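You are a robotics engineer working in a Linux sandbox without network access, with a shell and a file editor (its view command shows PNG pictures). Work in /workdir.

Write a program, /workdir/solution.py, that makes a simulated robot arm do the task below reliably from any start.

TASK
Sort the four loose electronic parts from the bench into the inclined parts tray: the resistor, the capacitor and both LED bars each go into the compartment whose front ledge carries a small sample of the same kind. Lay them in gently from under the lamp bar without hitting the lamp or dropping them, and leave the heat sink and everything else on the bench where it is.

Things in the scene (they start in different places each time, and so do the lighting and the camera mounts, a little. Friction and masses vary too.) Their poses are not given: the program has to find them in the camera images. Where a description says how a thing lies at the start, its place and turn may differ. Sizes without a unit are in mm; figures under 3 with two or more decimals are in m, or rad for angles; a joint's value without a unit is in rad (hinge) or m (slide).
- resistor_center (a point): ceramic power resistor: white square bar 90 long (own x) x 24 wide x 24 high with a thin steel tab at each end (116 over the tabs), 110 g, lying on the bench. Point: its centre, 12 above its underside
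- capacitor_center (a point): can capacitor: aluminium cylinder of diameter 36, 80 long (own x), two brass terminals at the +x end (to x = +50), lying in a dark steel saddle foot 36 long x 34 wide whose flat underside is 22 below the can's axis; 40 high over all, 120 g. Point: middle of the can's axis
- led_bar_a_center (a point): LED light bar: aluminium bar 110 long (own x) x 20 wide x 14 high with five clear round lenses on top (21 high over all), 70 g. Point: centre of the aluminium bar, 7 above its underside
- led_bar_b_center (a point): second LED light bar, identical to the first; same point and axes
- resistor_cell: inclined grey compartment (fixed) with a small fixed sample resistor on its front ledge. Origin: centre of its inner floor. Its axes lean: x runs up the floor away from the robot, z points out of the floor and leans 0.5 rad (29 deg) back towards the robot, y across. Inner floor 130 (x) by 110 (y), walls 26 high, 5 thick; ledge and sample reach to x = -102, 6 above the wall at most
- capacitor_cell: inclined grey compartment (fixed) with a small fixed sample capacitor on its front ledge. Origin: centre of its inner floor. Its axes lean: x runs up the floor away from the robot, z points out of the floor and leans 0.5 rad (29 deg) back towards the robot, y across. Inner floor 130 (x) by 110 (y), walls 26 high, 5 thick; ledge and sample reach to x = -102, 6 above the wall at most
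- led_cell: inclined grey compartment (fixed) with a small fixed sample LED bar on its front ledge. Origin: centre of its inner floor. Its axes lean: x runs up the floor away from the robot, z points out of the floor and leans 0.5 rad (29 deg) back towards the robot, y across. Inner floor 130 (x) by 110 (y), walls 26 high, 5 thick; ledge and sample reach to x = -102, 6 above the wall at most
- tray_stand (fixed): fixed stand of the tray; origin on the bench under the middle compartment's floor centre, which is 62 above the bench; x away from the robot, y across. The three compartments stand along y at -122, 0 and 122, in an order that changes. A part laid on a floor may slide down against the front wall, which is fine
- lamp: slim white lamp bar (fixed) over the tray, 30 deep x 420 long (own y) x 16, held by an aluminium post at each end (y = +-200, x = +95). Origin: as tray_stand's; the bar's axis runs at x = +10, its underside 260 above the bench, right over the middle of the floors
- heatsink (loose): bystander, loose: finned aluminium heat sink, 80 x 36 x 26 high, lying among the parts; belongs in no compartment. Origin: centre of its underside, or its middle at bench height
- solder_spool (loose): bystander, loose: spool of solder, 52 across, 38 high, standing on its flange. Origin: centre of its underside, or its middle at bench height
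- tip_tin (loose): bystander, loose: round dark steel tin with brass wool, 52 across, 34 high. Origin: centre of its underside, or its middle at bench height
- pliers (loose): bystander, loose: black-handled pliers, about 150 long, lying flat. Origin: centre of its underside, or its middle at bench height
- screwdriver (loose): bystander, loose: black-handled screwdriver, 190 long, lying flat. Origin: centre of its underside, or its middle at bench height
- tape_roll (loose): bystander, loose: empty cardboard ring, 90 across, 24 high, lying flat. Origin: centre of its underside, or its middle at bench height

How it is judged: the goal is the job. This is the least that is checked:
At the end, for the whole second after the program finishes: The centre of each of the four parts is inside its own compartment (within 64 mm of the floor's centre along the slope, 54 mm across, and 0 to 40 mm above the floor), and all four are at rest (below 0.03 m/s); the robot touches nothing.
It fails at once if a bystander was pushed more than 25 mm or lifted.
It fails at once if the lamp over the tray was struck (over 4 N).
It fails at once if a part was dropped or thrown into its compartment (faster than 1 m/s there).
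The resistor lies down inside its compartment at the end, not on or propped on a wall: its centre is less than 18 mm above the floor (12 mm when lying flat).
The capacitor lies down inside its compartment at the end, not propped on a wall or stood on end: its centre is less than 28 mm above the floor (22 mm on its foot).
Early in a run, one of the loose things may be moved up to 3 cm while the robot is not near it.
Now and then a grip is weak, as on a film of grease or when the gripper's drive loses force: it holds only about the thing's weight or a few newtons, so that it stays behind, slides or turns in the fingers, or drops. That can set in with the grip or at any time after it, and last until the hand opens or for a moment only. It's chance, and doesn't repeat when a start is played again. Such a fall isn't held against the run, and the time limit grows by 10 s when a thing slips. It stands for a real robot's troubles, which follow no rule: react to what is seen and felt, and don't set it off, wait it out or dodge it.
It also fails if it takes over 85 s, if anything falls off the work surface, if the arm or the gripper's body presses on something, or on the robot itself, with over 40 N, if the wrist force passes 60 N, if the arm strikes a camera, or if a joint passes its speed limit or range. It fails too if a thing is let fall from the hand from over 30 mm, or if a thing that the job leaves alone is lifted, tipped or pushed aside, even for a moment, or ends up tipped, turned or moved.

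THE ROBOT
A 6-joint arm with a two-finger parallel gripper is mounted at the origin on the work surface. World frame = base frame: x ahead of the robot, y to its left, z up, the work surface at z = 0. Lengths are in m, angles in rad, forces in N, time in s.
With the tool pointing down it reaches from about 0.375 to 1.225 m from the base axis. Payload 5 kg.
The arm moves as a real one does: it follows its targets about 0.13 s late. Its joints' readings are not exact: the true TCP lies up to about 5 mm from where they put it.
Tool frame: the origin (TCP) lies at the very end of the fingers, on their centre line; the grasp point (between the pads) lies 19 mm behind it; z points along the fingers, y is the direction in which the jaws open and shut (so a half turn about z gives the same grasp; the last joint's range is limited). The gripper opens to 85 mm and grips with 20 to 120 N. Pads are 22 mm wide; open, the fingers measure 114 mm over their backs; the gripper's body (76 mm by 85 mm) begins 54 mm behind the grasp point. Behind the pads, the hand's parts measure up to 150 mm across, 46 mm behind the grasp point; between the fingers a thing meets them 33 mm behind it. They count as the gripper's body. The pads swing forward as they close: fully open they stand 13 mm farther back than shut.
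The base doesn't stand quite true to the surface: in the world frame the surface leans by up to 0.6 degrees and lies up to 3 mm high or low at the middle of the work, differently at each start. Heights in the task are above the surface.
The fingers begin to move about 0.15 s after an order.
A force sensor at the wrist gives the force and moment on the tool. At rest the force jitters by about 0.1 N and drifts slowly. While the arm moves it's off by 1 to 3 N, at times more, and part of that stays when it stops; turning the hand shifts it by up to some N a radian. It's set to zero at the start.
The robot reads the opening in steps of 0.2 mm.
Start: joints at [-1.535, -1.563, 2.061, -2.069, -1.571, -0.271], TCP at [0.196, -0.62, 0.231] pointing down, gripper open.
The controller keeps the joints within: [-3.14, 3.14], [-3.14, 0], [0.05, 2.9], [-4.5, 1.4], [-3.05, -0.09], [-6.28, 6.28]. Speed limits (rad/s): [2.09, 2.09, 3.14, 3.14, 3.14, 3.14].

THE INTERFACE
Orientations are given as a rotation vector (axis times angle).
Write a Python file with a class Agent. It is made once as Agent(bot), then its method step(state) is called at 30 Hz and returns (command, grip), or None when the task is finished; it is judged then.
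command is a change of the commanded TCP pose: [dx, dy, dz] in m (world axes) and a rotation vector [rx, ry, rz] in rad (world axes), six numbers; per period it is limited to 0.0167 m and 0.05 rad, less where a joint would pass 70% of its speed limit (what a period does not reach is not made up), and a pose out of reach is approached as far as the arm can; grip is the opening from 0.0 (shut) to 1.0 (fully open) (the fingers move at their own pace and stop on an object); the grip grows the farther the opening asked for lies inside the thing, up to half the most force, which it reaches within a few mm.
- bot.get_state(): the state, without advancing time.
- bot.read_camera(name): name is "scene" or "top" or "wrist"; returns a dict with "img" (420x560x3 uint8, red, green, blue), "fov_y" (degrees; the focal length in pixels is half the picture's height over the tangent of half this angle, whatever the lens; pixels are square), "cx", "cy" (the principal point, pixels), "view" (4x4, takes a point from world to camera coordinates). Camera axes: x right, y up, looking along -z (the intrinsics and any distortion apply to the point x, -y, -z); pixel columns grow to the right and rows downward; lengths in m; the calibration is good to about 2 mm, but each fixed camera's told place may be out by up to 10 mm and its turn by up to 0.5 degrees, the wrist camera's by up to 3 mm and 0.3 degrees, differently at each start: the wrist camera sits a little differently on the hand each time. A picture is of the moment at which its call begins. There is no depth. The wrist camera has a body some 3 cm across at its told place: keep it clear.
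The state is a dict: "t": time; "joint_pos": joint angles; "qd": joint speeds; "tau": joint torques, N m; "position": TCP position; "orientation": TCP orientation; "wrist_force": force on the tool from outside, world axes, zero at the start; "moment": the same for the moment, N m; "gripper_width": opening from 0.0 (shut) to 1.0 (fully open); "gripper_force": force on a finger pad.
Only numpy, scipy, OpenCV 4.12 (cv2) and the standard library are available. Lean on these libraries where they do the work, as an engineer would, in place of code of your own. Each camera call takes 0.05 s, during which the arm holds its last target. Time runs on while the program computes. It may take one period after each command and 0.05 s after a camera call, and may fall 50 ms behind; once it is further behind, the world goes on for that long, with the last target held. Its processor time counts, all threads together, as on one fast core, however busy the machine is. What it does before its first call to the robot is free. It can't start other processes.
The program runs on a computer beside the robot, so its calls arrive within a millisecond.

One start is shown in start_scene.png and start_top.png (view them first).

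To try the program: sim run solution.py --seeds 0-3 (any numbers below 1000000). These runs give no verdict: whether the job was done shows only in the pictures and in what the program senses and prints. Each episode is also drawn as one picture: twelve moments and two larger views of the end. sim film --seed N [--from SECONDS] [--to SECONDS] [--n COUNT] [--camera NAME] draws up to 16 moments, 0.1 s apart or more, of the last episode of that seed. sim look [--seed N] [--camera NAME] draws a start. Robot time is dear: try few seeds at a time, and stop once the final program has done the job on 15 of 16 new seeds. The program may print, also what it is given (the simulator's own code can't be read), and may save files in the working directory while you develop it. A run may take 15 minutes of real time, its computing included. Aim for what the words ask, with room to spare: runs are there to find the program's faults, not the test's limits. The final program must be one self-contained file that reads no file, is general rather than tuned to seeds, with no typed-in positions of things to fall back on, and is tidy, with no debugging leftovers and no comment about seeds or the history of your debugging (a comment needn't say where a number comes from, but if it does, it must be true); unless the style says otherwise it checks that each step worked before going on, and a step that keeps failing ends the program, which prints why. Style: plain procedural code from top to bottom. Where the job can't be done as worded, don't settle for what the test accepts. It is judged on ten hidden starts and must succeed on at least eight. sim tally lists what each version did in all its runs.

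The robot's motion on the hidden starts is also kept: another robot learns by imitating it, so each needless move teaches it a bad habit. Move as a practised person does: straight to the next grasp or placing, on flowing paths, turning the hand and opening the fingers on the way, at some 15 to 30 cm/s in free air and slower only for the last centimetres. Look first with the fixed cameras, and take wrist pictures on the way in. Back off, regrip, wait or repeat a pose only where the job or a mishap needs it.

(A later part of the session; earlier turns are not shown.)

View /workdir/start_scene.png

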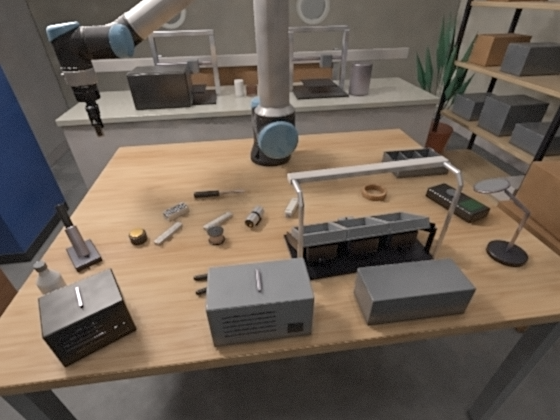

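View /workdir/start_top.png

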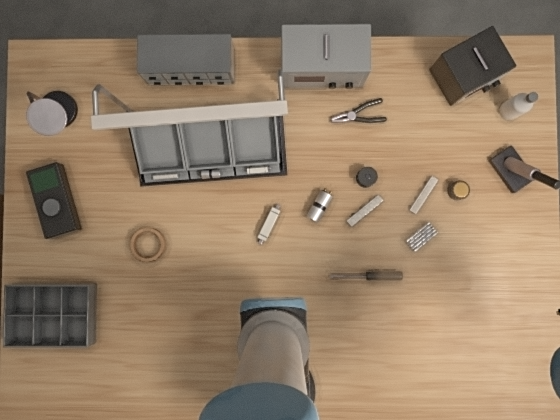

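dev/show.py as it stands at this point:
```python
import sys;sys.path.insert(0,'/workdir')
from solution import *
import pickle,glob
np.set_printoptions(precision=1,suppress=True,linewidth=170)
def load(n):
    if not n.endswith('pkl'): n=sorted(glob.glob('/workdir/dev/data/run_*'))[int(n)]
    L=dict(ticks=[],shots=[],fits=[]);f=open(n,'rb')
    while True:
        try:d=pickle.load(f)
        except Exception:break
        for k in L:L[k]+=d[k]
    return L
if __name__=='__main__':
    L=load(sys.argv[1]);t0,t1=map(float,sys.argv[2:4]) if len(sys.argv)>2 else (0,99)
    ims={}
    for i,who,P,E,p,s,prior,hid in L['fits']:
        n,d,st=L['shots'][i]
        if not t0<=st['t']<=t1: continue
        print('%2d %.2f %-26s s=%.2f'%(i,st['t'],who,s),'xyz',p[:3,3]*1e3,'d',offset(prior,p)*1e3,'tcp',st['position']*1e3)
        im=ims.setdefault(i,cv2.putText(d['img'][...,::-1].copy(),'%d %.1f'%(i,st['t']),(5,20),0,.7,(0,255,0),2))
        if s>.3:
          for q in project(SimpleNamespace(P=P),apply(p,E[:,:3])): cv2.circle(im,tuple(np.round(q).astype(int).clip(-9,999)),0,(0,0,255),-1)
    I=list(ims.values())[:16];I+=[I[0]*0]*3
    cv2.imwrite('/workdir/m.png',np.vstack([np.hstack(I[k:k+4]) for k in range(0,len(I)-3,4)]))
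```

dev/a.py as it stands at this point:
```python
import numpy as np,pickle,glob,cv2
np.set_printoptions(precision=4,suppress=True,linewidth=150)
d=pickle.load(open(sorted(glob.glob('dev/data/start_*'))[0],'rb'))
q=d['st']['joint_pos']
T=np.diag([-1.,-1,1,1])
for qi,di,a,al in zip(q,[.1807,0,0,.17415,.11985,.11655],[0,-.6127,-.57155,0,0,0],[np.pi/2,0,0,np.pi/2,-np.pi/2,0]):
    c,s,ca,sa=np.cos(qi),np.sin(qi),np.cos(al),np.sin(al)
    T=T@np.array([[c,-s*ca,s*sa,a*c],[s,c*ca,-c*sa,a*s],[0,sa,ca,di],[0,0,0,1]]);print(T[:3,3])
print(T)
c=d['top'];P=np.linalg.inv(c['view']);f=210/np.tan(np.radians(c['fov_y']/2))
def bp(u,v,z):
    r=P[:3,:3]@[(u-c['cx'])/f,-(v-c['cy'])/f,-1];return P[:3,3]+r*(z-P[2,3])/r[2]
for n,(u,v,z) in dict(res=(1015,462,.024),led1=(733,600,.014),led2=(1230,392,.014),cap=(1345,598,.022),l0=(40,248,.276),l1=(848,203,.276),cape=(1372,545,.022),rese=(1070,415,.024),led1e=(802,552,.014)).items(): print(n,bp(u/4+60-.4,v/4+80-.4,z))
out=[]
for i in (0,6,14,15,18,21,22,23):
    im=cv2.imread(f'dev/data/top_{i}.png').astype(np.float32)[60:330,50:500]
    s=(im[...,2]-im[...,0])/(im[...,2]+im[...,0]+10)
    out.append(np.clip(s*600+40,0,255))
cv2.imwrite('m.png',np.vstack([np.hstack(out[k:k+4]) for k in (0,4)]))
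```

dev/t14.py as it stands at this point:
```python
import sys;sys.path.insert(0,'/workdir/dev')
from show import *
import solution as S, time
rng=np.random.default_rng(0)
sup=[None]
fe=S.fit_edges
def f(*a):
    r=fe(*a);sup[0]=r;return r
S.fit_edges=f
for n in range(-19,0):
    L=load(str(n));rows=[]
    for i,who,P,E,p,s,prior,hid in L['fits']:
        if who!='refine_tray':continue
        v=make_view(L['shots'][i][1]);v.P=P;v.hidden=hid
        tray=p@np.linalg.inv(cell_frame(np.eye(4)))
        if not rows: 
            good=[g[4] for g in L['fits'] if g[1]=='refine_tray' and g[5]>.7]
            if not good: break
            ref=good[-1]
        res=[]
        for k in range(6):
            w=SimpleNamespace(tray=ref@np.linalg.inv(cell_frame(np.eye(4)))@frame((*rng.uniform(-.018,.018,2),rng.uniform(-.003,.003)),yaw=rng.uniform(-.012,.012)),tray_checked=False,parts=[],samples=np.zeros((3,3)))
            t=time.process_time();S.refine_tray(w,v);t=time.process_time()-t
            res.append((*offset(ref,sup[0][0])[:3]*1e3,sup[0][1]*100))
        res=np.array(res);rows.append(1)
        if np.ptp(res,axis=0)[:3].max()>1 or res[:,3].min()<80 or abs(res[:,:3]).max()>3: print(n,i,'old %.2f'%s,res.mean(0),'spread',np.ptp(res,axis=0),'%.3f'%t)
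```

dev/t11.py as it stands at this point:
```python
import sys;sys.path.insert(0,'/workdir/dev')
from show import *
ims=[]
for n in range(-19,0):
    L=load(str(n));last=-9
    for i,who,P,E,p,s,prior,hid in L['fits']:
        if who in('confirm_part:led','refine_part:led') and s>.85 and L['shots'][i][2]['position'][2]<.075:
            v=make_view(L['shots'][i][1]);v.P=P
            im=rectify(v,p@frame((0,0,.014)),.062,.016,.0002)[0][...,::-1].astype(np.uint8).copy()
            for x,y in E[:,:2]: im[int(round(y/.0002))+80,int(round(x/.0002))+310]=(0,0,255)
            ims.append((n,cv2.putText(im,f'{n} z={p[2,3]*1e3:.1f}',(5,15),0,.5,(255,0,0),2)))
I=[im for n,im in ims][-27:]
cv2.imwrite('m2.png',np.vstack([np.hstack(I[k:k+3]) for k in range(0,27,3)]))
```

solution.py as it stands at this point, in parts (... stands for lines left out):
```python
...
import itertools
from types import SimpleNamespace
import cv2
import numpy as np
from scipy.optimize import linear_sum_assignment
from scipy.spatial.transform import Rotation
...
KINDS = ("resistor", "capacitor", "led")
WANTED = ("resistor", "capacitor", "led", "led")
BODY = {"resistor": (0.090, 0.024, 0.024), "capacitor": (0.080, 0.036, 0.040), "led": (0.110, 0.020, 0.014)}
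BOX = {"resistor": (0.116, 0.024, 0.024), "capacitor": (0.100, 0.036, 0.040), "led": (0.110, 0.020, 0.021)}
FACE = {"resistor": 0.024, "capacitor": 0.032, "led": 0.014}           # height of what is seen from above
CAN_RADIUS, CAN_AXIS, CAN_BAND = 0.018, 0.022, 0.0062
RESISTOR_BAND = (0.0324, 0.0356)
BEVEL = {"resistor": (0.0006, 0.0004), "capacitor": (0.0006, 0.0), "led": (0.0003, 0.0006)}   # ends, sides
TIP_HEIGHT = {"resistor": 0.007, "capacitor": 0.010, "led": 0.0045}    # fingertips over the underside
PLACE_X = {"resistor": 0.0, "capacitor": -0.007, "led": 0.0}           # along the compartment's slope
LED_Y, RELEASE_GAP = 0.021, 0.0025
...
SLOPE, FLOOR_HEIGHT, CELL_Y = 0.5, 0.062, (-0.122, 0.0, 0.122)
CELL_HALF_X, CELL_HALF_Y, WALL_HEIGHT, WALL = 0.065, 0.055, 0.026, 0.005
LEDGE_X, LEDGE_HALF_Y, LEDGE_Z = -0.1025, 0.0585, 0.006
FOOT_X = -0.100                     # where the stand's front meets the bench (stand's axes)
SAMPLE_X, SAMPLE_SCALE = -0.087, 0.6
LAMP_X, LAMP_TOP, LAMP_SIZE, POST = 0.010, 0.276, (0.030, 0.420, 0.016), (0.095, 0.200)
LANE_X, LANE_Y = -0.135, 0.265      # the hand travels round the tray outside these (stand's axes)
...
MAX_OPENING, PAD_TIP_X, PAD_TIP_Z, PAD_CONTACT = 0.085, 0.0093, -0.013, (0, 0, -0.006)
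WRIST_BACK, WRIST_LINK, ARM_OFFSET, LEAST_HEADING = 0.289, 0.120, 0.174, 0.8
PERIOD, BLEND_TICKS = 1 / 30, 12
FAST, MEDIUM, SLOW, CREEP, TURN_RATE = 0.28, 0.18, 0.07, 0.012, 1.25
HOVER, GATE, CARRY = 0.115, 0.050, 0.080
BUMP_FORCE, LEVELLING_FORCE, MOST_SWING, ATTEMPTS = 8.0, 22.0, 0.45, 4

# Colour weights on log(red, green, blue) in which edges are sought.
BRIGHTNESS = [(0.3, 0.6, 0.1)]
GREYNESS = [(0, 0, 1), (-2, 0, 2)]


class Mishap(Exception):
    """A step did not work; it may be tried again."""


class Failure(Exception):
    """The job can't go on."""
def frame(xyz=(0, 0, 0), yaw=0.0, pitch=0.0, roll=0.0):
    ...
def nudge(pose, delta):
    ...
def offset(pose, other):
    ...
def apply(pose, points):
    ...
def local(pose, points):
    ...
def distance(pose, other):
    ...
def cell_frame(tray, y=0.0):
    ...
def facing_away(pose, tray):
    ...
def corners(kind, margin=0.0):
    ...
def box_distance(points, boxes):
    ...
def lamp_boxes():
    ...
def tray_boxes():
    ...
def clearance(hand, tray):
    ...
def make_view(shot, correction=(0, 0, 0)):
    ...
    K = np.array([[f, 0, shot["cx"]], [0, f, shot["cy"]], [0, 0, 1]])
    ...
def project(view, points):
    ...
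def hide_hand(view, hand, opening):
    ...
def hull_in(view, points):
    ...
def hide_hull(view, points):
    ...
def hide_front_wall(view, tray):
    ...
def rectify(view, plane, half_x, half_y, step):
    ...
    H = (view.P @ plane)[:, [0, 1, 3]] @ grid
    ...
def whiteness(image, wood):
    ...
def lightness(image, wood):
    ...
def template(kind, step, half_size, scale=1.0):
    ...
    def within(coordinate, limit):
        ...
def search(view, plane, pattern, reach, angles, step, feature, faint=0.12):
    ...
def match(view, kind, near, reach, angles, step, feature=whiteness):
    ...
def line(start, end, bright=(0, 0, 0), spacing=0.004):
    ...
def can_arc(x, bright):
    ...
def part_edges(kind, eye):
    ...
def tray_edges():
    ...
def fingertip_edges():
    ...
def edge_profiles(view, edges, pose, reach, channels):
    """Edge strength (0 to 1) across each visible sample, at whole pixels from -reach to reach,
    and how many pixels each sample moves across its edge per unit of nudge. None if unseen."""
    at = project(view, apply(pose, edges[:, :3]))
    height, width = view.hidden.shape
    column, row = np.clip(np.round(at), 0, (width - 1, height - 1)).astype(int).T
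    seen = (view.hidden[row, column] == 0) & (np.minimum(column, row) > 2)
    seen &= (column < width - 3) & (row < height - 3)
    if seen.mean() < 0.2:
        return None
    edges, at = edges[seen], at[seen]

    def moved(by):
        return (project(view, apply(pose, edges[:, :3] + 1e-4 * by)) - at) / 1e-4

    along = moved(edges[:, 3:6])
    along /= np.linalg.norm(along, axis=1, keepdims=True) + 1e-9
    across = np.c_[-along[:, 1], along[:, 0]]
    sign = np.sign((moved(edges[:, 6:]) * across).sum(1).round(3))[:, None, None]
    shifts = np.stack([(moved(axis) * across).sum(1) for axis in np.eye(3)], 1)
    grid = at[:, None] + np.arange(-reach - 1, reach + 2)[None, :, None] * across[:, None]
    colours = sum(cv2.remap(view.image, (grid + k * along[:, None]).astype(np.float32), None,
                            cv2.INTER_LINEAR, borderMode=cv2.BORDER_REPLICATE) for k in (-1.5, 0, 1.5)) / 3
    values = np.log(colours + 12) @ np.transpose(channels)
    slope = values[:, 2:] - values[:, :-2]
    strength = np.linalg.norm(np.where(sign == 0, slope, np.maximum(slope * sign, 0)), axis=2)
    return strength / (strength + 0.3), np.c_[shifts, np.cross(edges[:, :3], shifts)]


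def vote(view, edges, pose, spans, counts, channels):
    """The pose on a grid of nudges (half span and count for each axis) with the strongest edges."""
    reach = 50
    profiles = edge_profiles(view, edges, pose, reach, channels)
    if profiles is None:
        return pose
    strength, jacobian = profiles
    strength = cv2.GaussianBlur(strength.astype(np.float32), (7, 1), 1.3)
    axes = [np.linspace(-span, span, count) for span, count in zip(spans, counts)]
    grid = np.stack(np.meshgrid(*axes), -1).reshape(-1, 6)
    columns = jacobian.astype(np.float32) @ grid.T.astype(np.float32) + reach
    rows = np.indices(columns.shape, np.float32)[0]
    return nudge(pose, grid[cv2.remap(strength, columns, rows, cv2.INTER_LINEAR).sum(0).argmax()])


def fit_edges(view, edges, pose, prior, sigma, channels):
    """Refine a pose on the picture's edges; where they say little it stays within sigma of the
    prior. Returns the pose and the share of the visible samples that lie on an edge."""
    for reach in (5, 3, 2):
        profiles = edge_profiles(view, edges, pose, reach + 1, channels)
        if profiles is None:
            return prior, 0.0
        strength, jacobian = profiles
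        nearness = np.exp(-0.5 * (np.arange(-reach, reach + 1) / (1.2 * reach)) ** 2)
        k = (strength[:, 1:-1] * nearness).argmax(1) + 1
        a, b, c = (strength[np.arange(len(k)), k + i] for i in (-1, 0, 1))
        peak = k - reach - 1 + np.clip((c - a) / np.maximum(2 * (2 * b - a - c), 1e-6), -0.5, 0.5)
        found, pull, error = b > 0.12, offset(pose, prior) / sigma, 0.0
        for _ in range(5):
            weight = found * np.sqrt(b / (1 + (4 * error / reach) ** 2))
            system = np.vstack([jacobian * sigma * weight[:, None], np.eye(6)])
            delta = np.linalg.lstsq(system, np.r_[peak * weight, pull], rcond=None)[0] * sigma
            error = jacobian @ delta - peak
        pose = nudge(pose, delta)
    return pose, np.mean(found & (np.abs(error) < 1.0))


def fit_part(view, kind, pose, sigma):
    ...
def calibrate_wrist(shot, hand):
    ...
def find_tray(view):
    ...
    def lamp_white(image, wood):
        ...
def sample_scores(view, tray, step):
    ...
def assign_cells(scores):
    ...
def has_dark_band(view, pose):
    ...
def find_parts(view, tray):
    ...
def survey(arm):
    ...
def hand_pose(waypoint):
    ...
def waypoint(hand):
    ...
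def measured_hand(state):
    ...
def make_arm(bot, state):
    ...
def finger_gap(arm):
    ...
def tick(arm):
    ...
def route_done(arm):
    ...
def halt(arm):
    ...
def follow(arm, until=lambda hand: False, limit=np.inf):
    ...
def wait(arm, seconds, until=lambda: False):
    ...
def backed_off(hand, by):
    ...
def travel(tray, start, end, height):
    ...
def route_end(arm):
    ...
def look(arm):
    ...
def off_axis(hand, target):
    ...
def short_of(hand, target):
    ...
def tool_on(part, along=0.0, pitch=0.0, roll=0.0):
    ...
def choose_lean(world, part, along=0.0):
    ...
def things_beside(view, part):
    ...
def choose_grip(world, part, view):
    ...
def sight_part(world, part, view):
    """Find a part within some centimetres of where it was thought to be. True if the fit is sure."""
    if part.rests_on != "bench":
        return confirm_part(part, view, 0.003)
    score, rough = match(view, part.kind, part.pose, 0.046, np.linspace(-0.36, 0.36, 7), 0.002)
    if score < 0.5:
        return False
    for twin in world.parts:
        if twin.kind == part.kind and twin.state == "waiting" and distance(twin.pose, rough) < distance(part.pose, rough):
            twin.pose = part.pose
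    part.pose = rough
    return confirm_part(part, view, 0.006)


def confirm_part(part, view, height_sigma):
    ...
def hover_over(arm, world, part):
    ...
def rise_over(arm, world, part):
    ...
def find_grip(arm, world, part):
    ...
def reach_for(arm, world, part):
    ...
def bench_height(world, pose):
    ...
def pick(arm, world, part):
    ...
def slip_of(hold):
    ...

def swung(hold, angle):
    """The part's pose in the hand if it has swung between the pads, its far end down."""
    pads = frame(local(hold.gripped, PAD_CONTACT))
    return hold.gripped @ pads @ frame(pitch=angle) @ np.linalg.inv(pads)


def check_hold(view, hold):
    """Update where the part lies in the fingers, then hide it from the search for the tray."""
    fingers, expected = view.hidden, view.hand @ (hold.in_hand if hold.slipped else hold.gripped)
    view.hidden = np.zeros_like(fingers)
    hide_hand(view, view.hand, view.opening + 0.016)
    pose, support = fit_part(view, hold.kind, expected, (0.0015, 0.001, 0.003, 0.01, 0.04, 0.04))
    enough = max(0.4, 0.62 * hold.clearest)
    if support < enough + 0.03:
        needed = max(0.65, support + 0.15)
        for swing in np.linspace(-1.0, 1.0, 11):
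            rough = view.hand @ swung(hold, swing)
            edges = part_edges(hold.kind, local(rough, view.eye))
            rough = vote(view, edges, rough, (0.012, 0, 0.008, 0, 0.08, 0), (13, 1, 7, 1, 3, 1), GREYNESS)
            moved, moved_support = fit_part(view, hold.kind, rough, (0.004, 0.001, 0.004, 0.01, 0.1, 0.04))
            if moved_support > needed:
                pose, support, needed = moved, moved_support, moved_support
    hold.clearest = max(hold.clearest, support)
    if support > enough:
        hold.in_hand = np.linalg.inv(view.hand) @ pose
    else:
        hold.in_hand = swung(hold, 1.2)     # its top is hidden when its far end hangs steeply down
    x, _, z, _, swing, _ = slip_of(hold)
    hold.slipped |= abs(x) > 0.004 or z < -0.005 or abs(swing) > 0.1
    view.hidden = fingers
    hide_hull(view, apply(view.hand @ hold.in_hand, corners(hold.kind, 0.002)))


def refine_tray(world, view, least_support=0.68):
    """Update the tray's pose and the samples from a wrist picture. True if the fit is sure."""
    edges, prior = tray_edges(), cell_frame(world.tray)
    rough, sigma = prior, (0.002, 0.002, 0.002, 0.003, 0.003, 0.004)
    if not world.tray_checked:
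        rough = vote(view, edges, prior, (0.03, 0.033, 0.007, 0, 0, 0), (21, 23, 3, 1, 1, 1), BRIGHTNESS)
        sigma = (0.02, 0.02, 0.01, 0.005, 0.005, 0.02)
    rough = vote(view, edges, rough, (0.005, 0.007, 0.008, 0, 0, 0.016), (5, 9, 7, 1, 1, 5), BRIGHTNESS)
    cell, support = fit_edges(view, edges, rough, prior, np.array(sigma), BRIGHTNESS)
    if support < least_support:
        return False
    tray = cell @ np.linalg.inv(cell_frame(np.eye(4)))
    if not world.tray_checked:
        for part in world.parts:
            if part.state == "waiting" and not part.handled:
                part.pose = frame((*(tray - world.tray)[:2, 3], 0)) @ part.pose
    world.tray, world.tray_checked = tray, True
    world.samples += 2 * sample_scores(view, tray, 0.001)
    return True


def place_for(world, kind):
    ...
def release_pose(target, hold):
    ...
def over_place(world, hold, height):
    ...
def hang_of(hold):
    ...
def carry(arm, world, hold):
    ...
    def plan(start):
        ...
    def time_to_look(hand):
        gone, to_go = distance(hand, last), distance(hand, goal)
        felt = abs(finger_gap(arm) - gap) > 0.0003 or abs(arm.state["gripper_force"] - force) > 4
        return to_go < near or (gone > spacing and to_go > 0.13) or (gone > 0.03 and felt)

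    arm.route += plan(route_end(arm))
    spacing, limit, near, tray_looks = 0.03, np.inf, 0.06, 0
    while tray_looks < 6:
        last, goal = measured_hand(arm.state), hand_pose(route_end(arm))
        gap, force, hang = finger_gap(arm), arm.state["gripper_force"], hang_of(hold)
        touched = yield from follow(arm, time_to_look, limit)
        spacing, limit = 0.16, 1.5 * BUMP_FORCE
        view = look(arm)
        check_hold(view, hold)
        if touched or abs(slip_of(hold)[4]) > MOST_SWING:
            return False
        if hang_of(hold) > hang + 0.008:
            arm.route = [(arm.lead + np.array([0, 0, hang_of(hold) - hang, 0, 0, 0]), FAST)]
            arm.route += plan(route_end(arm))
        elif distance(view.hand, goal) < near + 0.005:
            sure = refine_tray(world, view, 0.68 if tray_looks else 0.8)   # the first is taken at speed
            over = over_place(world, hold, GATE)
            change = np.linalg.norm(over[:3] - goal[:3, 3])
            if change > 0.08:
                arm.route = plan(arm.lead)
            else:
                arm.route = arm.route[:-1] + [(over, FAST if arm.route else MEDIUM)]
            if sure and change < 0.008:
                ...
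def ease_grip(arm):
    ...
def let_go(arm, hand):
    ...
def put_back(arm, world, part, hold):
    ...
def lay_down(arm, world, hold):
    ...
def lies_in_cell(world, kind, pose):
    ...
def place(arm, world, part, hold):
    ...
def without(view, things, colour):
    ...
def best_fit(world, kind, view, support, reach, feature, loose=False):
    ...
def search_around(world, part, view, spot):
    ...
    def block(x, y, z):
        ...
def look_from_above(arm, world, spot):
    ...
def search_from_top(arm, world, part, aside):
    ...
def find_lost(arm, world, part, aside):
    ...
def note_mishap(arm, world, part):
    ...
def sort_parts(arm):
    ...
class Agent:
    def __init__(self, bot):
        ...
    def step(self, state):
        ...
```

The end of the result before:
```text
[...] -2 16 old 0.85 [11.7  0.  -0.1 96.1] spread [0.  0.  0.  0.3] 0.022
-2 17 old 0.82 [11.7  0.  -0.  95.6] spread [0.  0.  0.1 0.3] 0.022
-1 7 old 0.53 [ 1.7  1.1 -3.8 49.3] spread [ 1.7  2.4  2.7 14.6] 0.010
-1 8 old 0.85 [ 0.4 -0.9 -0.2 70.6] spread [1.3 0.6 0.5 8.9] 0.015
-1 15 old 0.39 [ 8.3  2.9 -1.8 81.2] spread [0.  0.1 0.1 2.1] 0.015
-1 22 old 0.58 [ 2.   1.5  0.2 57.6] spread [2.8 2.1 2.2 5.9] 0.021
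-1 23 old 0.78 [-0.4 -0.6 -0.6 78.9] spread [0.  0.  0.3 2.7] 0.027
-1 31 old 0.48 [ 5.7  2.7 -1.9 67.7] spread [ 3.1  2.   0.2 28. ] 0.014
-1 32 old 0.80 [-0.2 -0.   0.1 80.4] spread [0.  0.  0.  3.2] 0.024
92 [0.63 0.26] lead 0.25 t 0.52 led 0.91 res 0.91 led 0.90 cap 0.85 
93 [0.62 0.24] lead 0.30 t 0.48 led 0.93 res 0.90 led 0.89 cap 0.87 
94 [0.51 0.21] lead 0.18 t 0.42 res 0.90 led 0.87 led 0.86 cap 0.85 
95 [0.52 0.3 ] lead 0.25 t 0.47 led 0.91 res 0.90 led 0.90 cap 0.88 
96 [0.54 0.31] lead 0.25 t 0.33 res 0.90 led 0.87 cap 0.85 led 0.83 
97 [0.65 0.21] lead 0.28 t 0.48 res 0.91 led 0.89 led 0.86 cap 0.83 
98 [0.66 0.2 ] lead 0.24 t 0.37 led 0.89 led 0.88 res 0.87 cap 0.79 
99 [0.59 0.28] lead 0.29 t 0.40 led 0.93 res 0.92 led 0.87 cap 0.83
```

```bash
cd /workdir && python3 - <<'E'
s=open('solution.py').read()
old=s[s.index("    rough, sigma = prior, (0.002, 0.002, 0.002, 0.003, 0.003, 0.004)"):s.index("    cell, support = fit_edges(view, edges, rough, prior")]
new='''    fine = ((0.005, 0.007, 0.008, 0, 0, 0.016), (5, 9, 7, 1, 1, 5))
    if world.tray_checked:
        grids, sigma = [fine], (0.002, 0.002, 0.002, 0.003, 0.003, 0.004)
    else:
        coarse = ((0.03, 0.033, 0.007, 0, 0, 0), (21, 27, 3, 1, 1, 1))
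        grids, sigma = [coarse, fine, fine], (0.02, 0.02, 0.01, 0.005, 0.005, 0.02)
    rough = prior
    for spans, counts in grids:
        rough = vote(view, edges, rough, spans, counts, BRIGHTNESS)
'''
s=s.replace(old,new)
s=s.replace("if sure and change < 0.008:","if sure and change < 0.0045:")
open('solution.py','w').write(s)
E
sed -i 's/range(6)/range(10)/' dev/t14.py; OMP_NUM_THREADS=1 OPENBLAS_NUM_THREADS=1 python3 dev/t14.py
cat > dev/t15.py <<'E'
import sys;sys.path.insert(0,'/workdir/dev')
from show import *
for n in range(-19,0):
    L=load(str(n));print(n)
    o=''
    for i,who,P,E,p,s,prior,hid in L['fits']:
        st=L['shots'][i][2]
        if who.startswith(('confirm_part','refine_part')): o+=f'\n  {who[-9:]:10} z={p[2,3]*1e3:5.1f} ({s:.2f}) h={st["position"][2]*1e3:.0f} xy {p[0,3]:.2f} {p[1,3]:.2f}'
        if who.startswith('check_hold') and s>.5:
            h=measured_hand(st); o+=f' |{(np.linalg.inv(h)@p)[2,3]*1e3:.1f}({s:.2f})'
    print(o)
E
python3 dev/t15.py > t15.txt; tail -90 t15.txt
```

```text
-19 11 old 0.81 [ 0.5 -0.5  0.5 79. ] spread [0.1 0.  0.1 3.6] 0.027
-19 16 old 0.91 [ 1.3  0.5  0.1 77.3] spread [0.1 0.2 0.  2.2] 0.019
-14 4 old 0.00 [ 1.   5.9 -0.2  0. ] spread [28.3 33.1 10.7  0. ] 0.001
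-14 28 old 0.90 [ 2.7  2.   0.  76.9] spread [0.1 0.3 0.  0.7] 0.020
-14 33 old 0.99 [-0.3 -0.6  0.9 99.3] spread [0.1 0.8 1.8 0. ] 0.015
-14 38 old 0.00 [-7.8 -1.7  4.  23.7] spread [15.3 30.7  9.7 81.1] 0.001
-14 43 old 0.69 [-4.2  4.9  2.7 29.9] spread [31.  15.3 15.7 76.8] 0.001
-13 11 old 0.93 [-0.1  2.2 -2.7 90.2] spread [ 1.2  7.1 11.3 25.9] 0.025
-8 8 old 0.00 [-3.8 -1.5  1.6  0. ] spread [25.7 24.  12.2  0. ] 0.001
-6 18 old 0.89 [ 3.2  1.7  0.5 77.7] spread [0.1 0.3 0.1 0.9] 0.028
-5 21 old 0.83 [ 1.1  0.2 -0.1 75.2] spread [0.  0.  0.  2.2] 0.025
-5 28 old 0.87 [ 0.8  0.3  0.1 79.1] spread [0.1 0.5 0.3 3. ] 0.032
-4 8 old 0.95 [ 1.9  0.7  0.8 92.3] spread [10.2  0.1  0.1 34.9] 0.035
-4 20 old 0.93 [ 4.   1.2  1.2 85.7] spread [ 9.9  0.6  0.3 39.5] 0.023
-2 6 old 0.54 [12.2  0.4  0.2 90.7] spread [0.  0.1 0.  0.6] 0.046
-2 7 old 0.72 [12.6  0.3  0.5 92.1] spread [0. 0. 0. 0.] 0.040
-2 8 old 0.78 [12.5  0.2  0.5 93.1] spread [0.  0.  0.  0.8] 0.041
-2 9 old 0.79 [12.4  0.3  0.5 91.7] spread [0.  0.  0.  0.9] 0.039
-2 14 old 0.86 [11.7 -0.2  0.8 95.7] spread [ 0.3  2.9  5.2 22.4] 0.030
-2 15 old 0.82 [ 8.6  0.  -0.1 91.5] spread [30.4  0.1  0.1 50.2] 0.036
-2 16 old 0.85 [11.7  0.  -0.1 96.1] spread [0.  0.  0.1 0. ] 0.033
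-2 17 old 0.82 [11.7  0.  -0.  95.6] spread [0.  0.  0.1 0.3] 0.038
-1 7 old 0.53 [ 2.1  1.4 -3.8 51.6] spread [ 2.7  3.2  2.  25.6] 0.025
-1 8 old 0.85 [ 0.3 -0.9 -0.2 68.6] spread [ 1.3  0.7  0.7 16.6] 0.040
-1 15 old 0.39 [ 8.3  3.  -1.8 79.9] spread [0.1 0.2 0.1 8.5] 0.035
-1 22 old 0.58 [ 1.8  1.3  0.7 58.6] spread [1.4 1.1 1.3 4.6] 0.039
-1 23 old 0.78 [-0.3 -0.5 -0.5 75.8] spread [ 0.9  0.3  0.2 17.6] 0.056
-1 31 old 0.48 [ 5.1  1.4 -4.2 57.4] spread [ 4.2 16.9 23.3 31.2] 0.031
-1 32 old 0.80 [-0.2 -0.   0.1 80.2] spread [0.  0.  0.  2.9] 0.045
  :resistor  z=  1.7 (1.00) h=120 xy 0.55 -0.27
  :resistor  z=  1.9 (0.99) h=68 xy 0.55 -0.27 |10.3(0.67) |11.6(0.65)
  capacitor  z=  1.4 (0.90) h=117 xy 0.36 0.23
  capacitor  z=  1.4 (0.86) h=70 xy 0.36 0.23 |9.4(0.82) |18.3(0.54)
  capacitor  z=  0.9 (0.87) h=140 xy 0.43 0.24
  capacitor  z=  0.8 (0.88) h=71 xy 0.43 0.24 |9.0(0.84) |9.3(0.86)
  _part:led  z=  2.1 (1.00) h=113 xy 0.50 -0.06
  _part:led  z=  2.3 (1.00) h=62 xy 0.49 -0.06 |7.8(0.89)
  _part:led  z=  3.5 (1.00) h=139 xy 0.50 0.01
  _part:led  z=  2.4 (1.00) h=68 xy 0.50 0.01 |5.7(0.93) |4.7(0.85)
  _part:led  z=  0.7 (1.00) h=114 xy 0.56 -0.22
  _part:led  z=  0.8 (0.99) h=63 xy 0.56 -0.22 |4.8(0.94) |-10.0(0.56) |10.3(0.55) |7.7(0.59) |19.3(0.54)
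  _part:led  z=  2.0 (1.00) h=121 xy 0.55 -0.15
  _part:led  z=  1.2 (1.00) h=67 xy 0.55 -0.15 |5.6(0.91) |3.5(0.93)
-9

  :resistor  z= -0.6 (1.00) h=124 xy 0.49 -0.36
  :resistor  z= -0.5 (1.00) h=68 xy 0.49 -0.36 |8.6(0.90)
-8

  :resistor  z= -0.6 (0.99) h=124 xy 0.49 -0.36
  :resistor  z= -0.5 (0.99) h=68 xy 0.49 -0.36 |8.1(0.86) |8.9(0.81) |10.1(0.91) |-14.5(0.51) |-16.9(0.58) |-4.1(0.62) |0.6(0.57) |12.8(0.71)
  :resistor  z= -0.9 (1.00) h=119 xy 0.49 -0.37
  :resistor  z= -0.9 (0.98) h=67 xy 0.49 -0.37 |7.3(0.86) |7.7(0.79) |8.4(0.83) |7.5(0.83) |6.9(0.80) |7.1(0.72)
  _part:led  z=  1.3 (1.00) h=114 xy 0.47 0.01
  _part:led  z=  1.9 (1.00) h=61 xy 0.47 0.01 |3.4(0.88) |2.6(0.77) |3.1(0.90)
  _part:led  z=  0.7 (1.00) h=114 xy 0.49 -0.21
  _part:led  z=  0.6 (0.96) h=61 xy 0.49 -0.21 |3.1(0.81) |3.4(0.92) |3.8(0.94)
  capacitor  z= -2.3 (0.88) h=117 xy 0.58 -0.27
  capacitor  z= -2.1 (0.89) h=63 xy 0.58 -0.27 |9.1(0.93) |9.1(0.93) |9.5(0.97) |9.6(0.95) |9.9(0.90)
-7

-6

  _part:led  z= -1.7 (0.85) h=119 xy 0.44 -0.22
  _part:led  z= -1.7 (0.89) h=64 xy 0.44 -0.22 |4.2(0.90) |5.0(0.90) |4.4(0.90) |4.7(0.93)
  :resistor  z=  0.4 (0.97) h=112 xy 0.45 0.03
  :resistor  z=  0.1 (0.97) h=69 xy 0.45 0.03 |8.1(0.86) |8.4(0.89)
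  capacitor  z= -2.4 (0.93) h=119 xy 0.42 -0.09
  capacitor  z= -3.0 (0.94) h=71 xy 0.42 -0.09 |8.8(0.86) |8.9(0.88) |8.7(0.96)
  _part:led  z= -0.0 (0.93) h=110 xy 0.53 -0.17
  _part:led  z= -0.5 (0.89) h=66 xy 0.53 -0.17 |4.0(0.89) |5.0(0.87)
-5

  :resistor  z=  0.1 (1.00) h=123 xy 0.47 -0.27
  :resistor  z= -0.4 (0.94) h=70 xy 0.47 -0.27 |6.5(0.86) |6.6(0.84) |6.9(0.85) |7.4(0.83)
  capacitor  z= -3.3 (0.70) h=117 xy 0.48 -0.09
  capacitor  z= -3.1 (0.86) h=64 xy 0.48 -0.09 |8.7(0.85) |8.8(0.92) |8.5(0.89)
  _part:led  z= -1.7 (1.00) h=113 xy 0.64 -0.25
  _part:led  z= -1.8 (1.00) h=67 xy 0.64 -0.25 |5.1(0.88) |6.2(0.86) |4.6(0.74) |4.7(0.81) |4.6(0.91)
  _part:led  z= -0.0 (1.00) h=114 xy 0.55 -0.27
  _part:led  z= -0.8 (1.00) h=68 xy 0.55 -0.27 |5.9(0.93) |6.7(0.90) |4.8(0.69) |3.7(0.83)
-4

  _part:led  z=  6.0 (1.00) h=124 xy 0.50 -0.44
  _part:led  z=  5.5 (1.00) h=75 xy 0.50 -0.44 |7.5(0.91) |7.7(0.80) |5.9(0.70) |4.3(0.78) |3.8(0.85)
  _part:led  z=  2.2 (1.00) h=113 xy 0.45 0.09
  _part:led  z=  2.3 (1.00) h=68 xy 0.45 0.09 |5.9(0.88) |3.8(0.78)
  capacitor  z=  2.4 (0.86) h=118 xy 0.54 -0.22
  capacitor  z=  2.5 (0.88) h=67 xy 0.54 -0.21 |10.1(0.78) |11.1(0.87) |10.9(0.83) |10.8(0.80)
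  :resistor  z=  5.0 (0.98) h=116 xy 0.57 -0.41
  :resistor  z=  5.0 (0.97) h=76 xy 0.57 -0.41 |7.8(0.82) |8.4(0.86) |7.7(0.79)
-3

  capacitor  z= -3.0 (0.88) h=132 xy 0.41 -0.45
  capacitor  z= -2.9 (0.87) h=70 xy 0.41 -0.45 |8.9(0.79) |9.0(0.85) |8.8(0.86) |9.1(0.90) |8.8(0.79) |9.3(0.86)
  _part:led  z= -0.8 (1.00) h=112 xy 0.42 0.14
  _part:led  z= -0.5 (1.00) h=68 xy 0.42 0.14 |4.3(0.91) |3.8(0.90)
  _part:led  z= -0.2 (1.00) h=113 xy 0.48 -0.04
  _part:led  z=  0.0 (1.00) h=115 xy 0.48 -0.04
  _part:led  z= -0.3 (1.00) h=67 xy 0.48 -0.04 |5.2(0.93) |4.8(0.88) |2.7(0.90)
  :resistor  z= -1.1 (1.00) h=114 xy 0.64 -0.15
  :resistor  z= -1.2 (0.96) h=68 xy 0.64 -0.15 |6.4(0.85) |7.6(0.77) |7.9(0.87)
-2

  :resistor  z=  1.4 (0.94) h=121 xy 0.58 -0.31
  :resistor  z=  1.7 (0.85) h=72 xy 0.58 -0.31 |7.4(0.75) |7.8(0.86) |7.0(0.82) |7.1(0.80) |7.1(0.84) |8.4(0.80)
  _part:led  z=  0.9 (1.00) h=106 xy 0.44 0.08
  _part:led  z=  0.1 (1.00) h=69 xy 0.44 0.08 |5.6(0.95) |5.8(0.88) |3.5(0.67) |3.6(0.62) |3.4(0.71)
-1

  capacitor  z= -6.5 (0.64) h=128 xy 0.42 -0.31
  capacitor  z= -5.1 (0.88) h=121 xy 0.42 -0.31
  capacitor  z= -6.2 (0.74) h=67 xy 0.42 -0.31 |8.8(0.79) |9.7(0.93) |9.6(0.88) |9.5(0.88) |10.0(0.81)
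  _part:led  z=  4.2 (0.72) h=111 xy 0.47 -0.02
  _part:led  z=  2.0 (0.85) h=73 xy 0.47 -0.02 |9.3(0.95) |7.8(0.73) |4.8(0.72) |5.9(0.64)
  :resistor  z= -2.5 (0.94) h=113 xy 0.54 -0.20
  :resistor  z= -4.5 (0.84) h=64 xy 0.54 -0.20 |6.9(0.70) |6.6(0.86) |6.0(0.80) |6.2(0.79)
  _part:led  z=  0.7 (1.00) h=113 xy 0.55 -0.35
  _part:led  z= -3.1 (1.00) h=67 xy 0.55 -0.35 |8.2(1.00) |8.5(1.00) |8.1(0.97) |6.1(0.67) |3.4(0.67) |3.4(0.69)
```

```bash
cd /workdir && python3 - <<'E'
s=open('solution.py').read()
old=s[s.index("def refine_tray("):s.index("    if support < least_support:")]
new='''def fit_tray(view, prior, well_known):
    """The middle compartment's pose and its support. A poor fit is tried again from farther afield."""
    edges, best = tray_edges(), (prior, 0.0)
    sigma = np.array((0.002, 0.002, 0.002, 0.003, 0.003, 0.004) if well_known else (0.02, 0.02, 0.01, 0.005, 0.005, 0.02))
    for wide in (not well_known, True):
        rough = best[0]
        if wide:
            rough = vote(view, edges, rough, (0.03, 0.033, 0.007, 0, 0, 0), (21, 23, 3, 1, 1, 1), BRIGHTNESS)
        rough = vote(view, edges, rough, (0.005, 0.007, 0.008, 0, 0, 0.016), (5, 9, 7, 1, 1, 5), BRIGHTNESS)
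        best = max(best, fit_edges(view, edges, rough, prior, sigma, BRIGHTNESS), key=lambda fit: fit[1])
        if best[1] > 0.85:
            break
    return best


def refine_tray(world, view, least_support=0.68):
    """Update the tray's pose and the samples from a wrist picture. True if the fit is sure."""
    cell, support = fit_tray(view, cell_frame(world.tray), world.tray_checked)
'''
s=s.replace(old,new)
s=s.replace('''    """Edge strength (0 to 1) across each visible sample, at whole pixels from -reach to reach,
    and how many pixels each sample moves across its edge per unit of nudge. None if unseen."""''','''    """Edge strength (0 to 1) across each visible sample, at whole pixels from -reach to reach,
    how many pixels each sample moves across its edge per unit of nudge, and which way across is the
    brighter. None if unseen."""''')
s=s.replace("np.c_[shifts, np.cross(edges[:, :3], shifts)]\n","np.c_[shifts, np.cross(edges[:, :3], shifts)], sign.ravel()\n")
s=s.replace('''    strength, jacobian = profiles
    strength = cv2''','''    strength, jacobian, _ = profiles
    strength = cv2''')
s=s.replace('''    prior. Returns the pose and the share of the visible samples that lie on an edge."""
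''','''    prior. Glints and blur make bright areas spread, so that spread is fitted along with the pose.
    Returns the pose and the share of the visible samples that lie on an edge."""
    scale = np.r_[sigma, SPREAD_PIXELS]
''')
s=s.replace('''        strength, jacobian = profiles
        nearness''','''        strength, jacobian = profiles[0], np.c_[profiles[1], profiles[2]]
        nearness''')
s=s.replace("b > 0.12, offset(pose, prior) / sigma, 0.0","b > 0.12, np.r_[offset(pose, prior) / sigma, 0], 0.0")
s=s.replace("[jacobian * sigma * weight[:, None], np.eye(6)]","[jacobian * scale * weight[:, None], np.eye(7)]").replace("rcond=None)[0] * sigma","rcond=None)[0] * scale").replace("pose = nudge(pose, delta)\n    return pose, np.mean","pose = nudge(pose, delta[:6])\n    return pose, np.mean")
s=s.replace("GREYNESS = [(0, 0, 1), (-2, 0, 2)]\n","GREYNESS = [(0, 0, 1), (-2, 0, 2)]\nSPREAD_PIXELS = 0.5\n")
open('solution.py','w').write(s)
E
sed -i 's/^fe=S.fit_edges/fe=S.fit_tray/; s/^S.fit_edges=f/S.fit_tray=f/; s/range(10)/range(6)/' dev/t14.py
cat > dev/t16.py <<'E'
import sys;sys.path.insert(0,'/workdir/dev')
from show import *
import solution as S
LL={n:load(str(n)) for n in (-19,-18,-17,-16,-15,-6,-5,-4,-3,-2,-1)}
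def run(sp):
  S.SPREAD_PIXELS=sp;out=[]
  for n,L in LL.items():
    for i,who,P,E,p,s,prior,hid in L['fits']:
        st=L['shots'][i][2]
        if who.startswith(('confirm_part','refine_part')):
            v=make_view(L['shots'][i][1]);v.P=P;v.hidden=hid;v.eye=-np.linalg.solve(P[:,:3],P[:,3])
            kind=who.split(':')[1]
            part=SimpleNamespace(kind=kind,pose=p.copy(),rests_on='bench',handled=False)
            e=part_edges(kind,local(p,v.eye))
            r=vote(v,e,p,(0.006,0.003,0.006,0,0,0),(9,5,5,1,1,1),GREYNESS)
            q,ss=fit_part(v,kind,r,(.01,.01,.008,.003,.003,.1))
            out.append((n,kind,st['position'][2]*1e3,p[2,3]*1e3,q[2,3]*1e3,ss))
  return out
R=[run(x) for x in (1e-4,.3,1.)]
for a,b,c in zip(*R): print('%d %-9s h=%3.0f old %5.1f | %5.1f %.2f | %5.1f %.2f | %5.1f %.2f'%(*a,*b[4:],*c[4:]))
E
export OMP_NUM_THREADS=1; python3 dev/t16.py; python3 dev/t14.py
```

```text
-19 led       h=101 old  -4.0 |  -4.2 0.92 |  -6.1 1.00 |  -7.7 1.00
-19 led       h= 59 old  -3.5 |  -3.5 0.92 |  -4.3 1.00 |  -5.0 1.00
-19 resistor  h= 97 old  -0.4 |  -0.4 0.86 |  -0.5 0.83 |  -0.5 0.83
-19 resistor  h= 69 old  -0.5 |  -0.4 0.90 |  -0.6 0.90 |  -0.7 0.90
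-19 capacitor h=103 old  -2.9 |  -3.1 0.87 |  -3.5 0.87 |  -3.8 0.87
-19 capacitor h= 64 old  -2.3 |  -2.3 0.87 |  -2.5 0.87 |  -2.6 0.86
-19 led       h= 94 old  -2.4 |  -2.4 1.00 |  -3.4 1.00 |  -4.2 1.00
-19 led       h= 52 old  -3.7 |  -3.6 0.91 |  -4.6 0.97 |  -5.6 1.00
-18 capacitor h=110 old   1.0 |   1.1 0.89 |   0.8 0.89 |   0.6 0.88
-18 capacitor h= 72 old   2.3 |   2.3 0.85 |   2.2 0.85 |   2.1 0.86
-18 led       h= 96 old   2.0 |   2.1 0.99 |   1.5 0.99 |   1.1 0.99
-18 led       h= 66 old   2.4 |   2.5 1.00 |   2.2 1.00 |   2.1 1.00
-18 resistor  h= 97 old   2.1 |   2.2 0.99 |   2.0 0.99 |   1.9 0.99
-18 resistor  h= 70 old   2.3 |   2.3 0.96 |   2.2 0.96 |   2.1 0.96
-18 led       h= 93 old   1.6 |   1.7 1.00 |   0.8 1.00 |   0.3 1.00
-18 led       h= 65 old   1.4 |   1.4 1.00 |   0.9 1.00 |   0.5 1.00
-17 led       h=102 old  -4.0 |  -4.1 1.00 |  -5.0 0.99 |  -5.7 0.99
-17 led       h= 59 old  -4.7 |  -4.6 1.00 |  -5.0 1.00 |  -5.2 1.00
-17 resistor  h= 97 old   0.4 |   0.4 0.99 |   0.2 0.99 |   0.1 0.99
-17 resistor  h= 68 old   0.6 |   0.6 0.94 |   0.6 0.94 |   0.6 0.94
-17 led       h= 95 old  -1.9 |  -2.0 1.00 |  -2.5 1.00 |  -2.8 1.00
-17 led       h= 62 old  -2.2 |  -2.2 1.00 |  -2.7 1.00 |  -2.9 1.00
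-17 capacitor h= 99 old  -4.8 |  -5.4 0.76 |  -5.8 0.74 |  -6.0 0.74
-17 capacitor h= 58 old  -4.6 |  -4.5 0.89 |  -4.8 0.88 |  -4.9 0.87
-16 resistor  h=106 old   1.6 |   1.7 0.92 |   1.6 0.94 |   1.6 0.94
-16 resistor  h= 68 old   1.8 |   1.8 0.93 |   1.8 0.89 |   1.8 0.90
-16 capacitor h=102 old   1.2 |   1.4 0.83 |   1.0 0.85 |   0.9 0.86
-16 capacitor h= 72 old   1.4 |   1.5 0.89 |   1.3 0.87 |   1.3 0.87
-16 led       h= 96 old   2.0 |   2.1 0.96 |   1.5 0.96 |   1.0 0.96
-16 led       h= 66 old   1.9 |   1.9 1.00 |   1.3 1.00 |   0.9 1.00
-16 led       h= 93 old   0.6 |   0.7 1.00 |  -0.5 1.00 |  -1.4 1.00
-16 led       h= 65 old   0.4 |   0.4 1.00 |  -0.6 1.00 |  -1.4 1.00
-15 capacitor h=129 old  -4.7 |  -6.4 0.88 |  -6.8 0.86 |  -7.0 0.85
-15 capacitor h= 66 old  -4.9 |  -5.1 0.83 |  -5.2 0.83 |  -5.3 0.83
-15 led       h=116 old  -4.1 |  -4.2 0.92 |  -6.2 1.00 |  -7.6 1.00
-15 led       h= 64 old  -3.5 |  -3.2 0.85 |  -4.8 0.99 |  -6.0 0.99
-15 led       h=124 old  -1.8 |  -1.7 1.00 |  -3.4 1.00 |  -4.9 1.00
-15 led       h= 66 old  -1.9 |  -1.9 0.96 |  -3.0 1.00 |  -4.4 1.00
-15 resistor  h=117 old  -2.0 |  -2.1 0.99 |  -2.1 0.95 |  -2.2 0.93
-15 resistor  h= 64 old  -2.7 |  -2.9 0.98 |  -3.0 0.97 |  -3.1 0.98
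-6 led       h=119 old  -1.7 |  -1.8 0.84 |  -3.8 1.00 |  -5.6 1.00
-6 led       h= 64 old  -1.7 |  -1.6 0.89 |  -2.7 1.00 |  -3.5 0.97
-6 resistor  h=112 old   0.4 |   0.4 0.97 |   0.3 0.99 |   0.2 0.99
-6 resistor  h= 69 old   0.1 |   0.0 0.97 |  -0.2 0.99 |  -1.4 0.95
-6 capacitor h=119 old  -2.4 |  -2.6 0.93 |  -3.1 0.92 |  -3.4 0.93
-6 capacitor h= 71 old  -3.0 |  -3.2 0.94 |  -3.4 0.94 |  -3.6 0.94
-6 led       h=110 old  -0.0 |   0.0 0.92 |  -1.9 1.00 |  -4.0 1.00
-6 led       h= 66 old  -0.5 |  -0.7 0.89 |  -1.9 1.00 |  -3.6 1.00
-5 resistor  h=123 old   0.1 |   0.1 1.00 |   0.0 0.99 |  -0.1 0.98
-5 resistor  h= 70 old  -0.4 |  -0.5 0.97 |  -0.6 0.94 |  -0.6 0.93
-5 capacitor h=117 old  -3.3 |  -3.7 0.70 |  -3.9 0.70 |  -4.1 0.70
-5 capacitor h= 64 old  -3.1 |  -3.0 0.83 |  -3.1 0.86 |  -3.2 0.83
-5 led       h=113 old  -1.7 |  -1.8 1.00 |  -3.1 1.00 |  -3.7 1.00
-5 led       h= 67 old  -1.8 |  -1.8 1.00 |  -2.0 1.00 |  -2.2 1.00
-5 led       h=114 old  -0.0 |   0.0 1.00 |  -1.1 1.00 |  -1.7 1.00
-5 led       h= 68 old  -0.8 |  -1.3 1.00 |  -2.1 1.00 |  -2.7 1.00
-4 led       h=124 old   6.0 |   6.2 1.00 |   5.1 1.00 |   4.4 1.00
-4 led       h= 75 old   5.5 |   5.4 1.00 |   4.2 1.00 |   3.6 1.00
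-4 led       h=113 old   2.2 |   2.3 1.00 |   1.0 1.00 |   0.1 1.00
-4 led       h= 68 old   2.3 |   2.3 1.00 |   1.3 1.00 |   0.7 1.00
-4 capacitor h=118 old   2.4 |   2.6 0.87 |   1.9 0.86 |   1.6 0.87
-4 capacitor h= 67 old   2.5 |   2.5 0.88 |   2.1 0.90 |   2.0 0.88
-4 resistor  h=116 old   5.0 |   5.2 0.98 |   5.0 0.99 |   5.0 0.99
-4 resistor  h= 76 old   5.0 |   5.0 0.97 |   4.9 0.98 |   4.8 0.98
-3 capacitor h=132 old  -3.0 |  -3.3 0.88 |  -3.8 0.88 |  -4.0 0.89
-3 capacitor h= 70 old  -2.9 |  -2.8 0.88 |  -3.0 0.87 |  -3.1 0.87
-3 led       h=112 old  -0.8 |  -0.8 1.00 |  -2.2 1.00 |  -3.0 1.00
-3 led       h= 68 old  -0.5 |  -0.4 1.00 |  -1.4 1.00 |  -2.1 1.00
-3 led       h=113 old  -0.2 |  -0.2 1.00 |  -1.2 1.00 |  -2.3 1.00
-3 led       h=115 old   0.0 |   0.1 1.00 |  -1.4 1.00 |  -2.3 1.00
-3 led       h= 67 old  -0.3 |  -0.4 1.00 |  -1.3 1.00 |  -1.9 1.00
-3 resistor  h=114 old  -1.1 |  -1.2 1.00 |  -1.3 1.00 |  -1.4 1.00
-3 resistor  h= 68 old  -1.2 |  -1.2 0.97 |  -1.4 0.97 |  -1.4 0.97
-2 resistor  h=121 old   1.4 |   1.5 0.94 |   1.3 0.94 |   1.2 0.94
-2 resistor  h= 72 old   1.7 |   1.7 0.85 |   1.9 0.87 |   1.9 0.88
-2 led       h=106 old   0.9 |   1.0 1.00 |  -0.1 1.00 |  -0.7 1.00
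-2 led       h= 69 old   0.1 |  -0.3 1.00 |  -1.1 1.00 |  -1.9 1.00
-1 capacitor h=128 old  -6.5 |  -7.4 0.61 |  -7.8 0.61 |  -8.1 0.60
-1 capacitor h=121 old  -5.1 |  -5.5 0.88 |  -6.0 0.89 |  -6.3 0.89
-1 capacitor h= 67 old  -6.2 |  -7.8 0.70 |  -8.2 0.81 |  -8.4 0.81
-1 led       h=111 old   4.2 |   4.5 0.72 |   3.1 0.80 |  -0.6 0.93
-1 led       h= 73 old   2.0 |  -3.7 1.00 |  -3.6 1.00 |  -3.6 1.00
-1 resistor  h=113 old  -2.5 |  -2.7 0.94 |  -2.7 0.94 |  -2.7 0.94
-1 resistor  h= 64 old  -4.5 |  -5.7 0.89 |  -5.8 0.86 |  -5.8 0.85
-1 led       h=113 old   0.7 |   0.8 1.00 |  -0.0 1.00 |  -0.7 1.00
-1 led       h= 67 old  -3.1 |  -4.8 1.00 |  -4.1 1.00 |  -3.7 1.00
-14 4 old 0.00 [ 5.6 -0.2 -2.4  0. ] spread [25.1 17.2 17.4  0. ] 0.001
-14 38 old 0.00 [-4.1 -0.2  2.4 51.5] spread [12.1  9.   8.2 79.5] 0.018
-14 43 old 0.69 [-4.8 -0.7  1.4 25.1] spread [17.9 30.1  9.3 76.8] 0.001
-13 11 old 0.93 [-0.3  3.  -4.1 91.5] spread [ 1.2  7.5 12.3 18. ] 0.038
-8 8 old 0.00 [-1.8 -1.3  1.   0. ] spread [23.6 25.9 13.1  0. ] 0.001
-8 36 old 0.87 [-1.2  0.2  0.4 92.9] spread [0.1 1.  2.4 2.2] 0.020
-2 6 old 0.54 [12.2  0.4  0.2 90.9] spread [0.  0.1 0.  0.6] 0.028
-2 7 old 0.72 [12.6  0.3  0.5 92.2] spread [0.  0.  0.  0.3] 0.030
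-2 8 old 0.78 [12.5  0.2  0.5 93.1] spread [0.  0.  0.  0.3] 0.031
-2 9 old 0.79 [12.4  0.3  0.3 93. ] spread [0.  0.  0.  0.9] 0.030
-2 14 old 0.86 [11.7  0.1  0.3 96.7] spread [0.  0.2 0.2 2.2] 0.023
-2 15 old 0.82 [11.7  0.  -0.1 96.5] spread [0. 0. 0. 0.] 0.026
-2 16 old 0.85 [11.7  0.  -0.1 95.9] spread [0.  0.  0.1 0.3] 0.027
-2 17 old 0.82 [11.7  0.  -0.  95.5] spread [0.  0.  0.1 0.3] 0.027
-1 7 old 0.53 [ 0.2  0.4 -1.9 70.4] spread [0.1 0.6 0.8 3.7] 0.025
-1 8 old 0.85 [-0.  -1.  -0.2 80.2] spread [0.1 0.1 0.  2. ] 0.036
-1 15 old 0.39 [ 8.3  2.9 -1.8 80.4] spread [0.  0.1 0.  2.9] 0.030
-1 22 old 0.58 [ 2.2  1.4 -0.9 64.7] spread [3.  1.7 1.5 2.8] 0.035
-1 23 old 0.78 [-0.2 -0.6 -0.3 74.3] spread [0.  0.  0.2 1.8] 0.057
-1 31 old 0.48 [ 5.5  2.4 -1.9 72.7] spread [ 4.3  1.   0.2 12.5] 0.035
```

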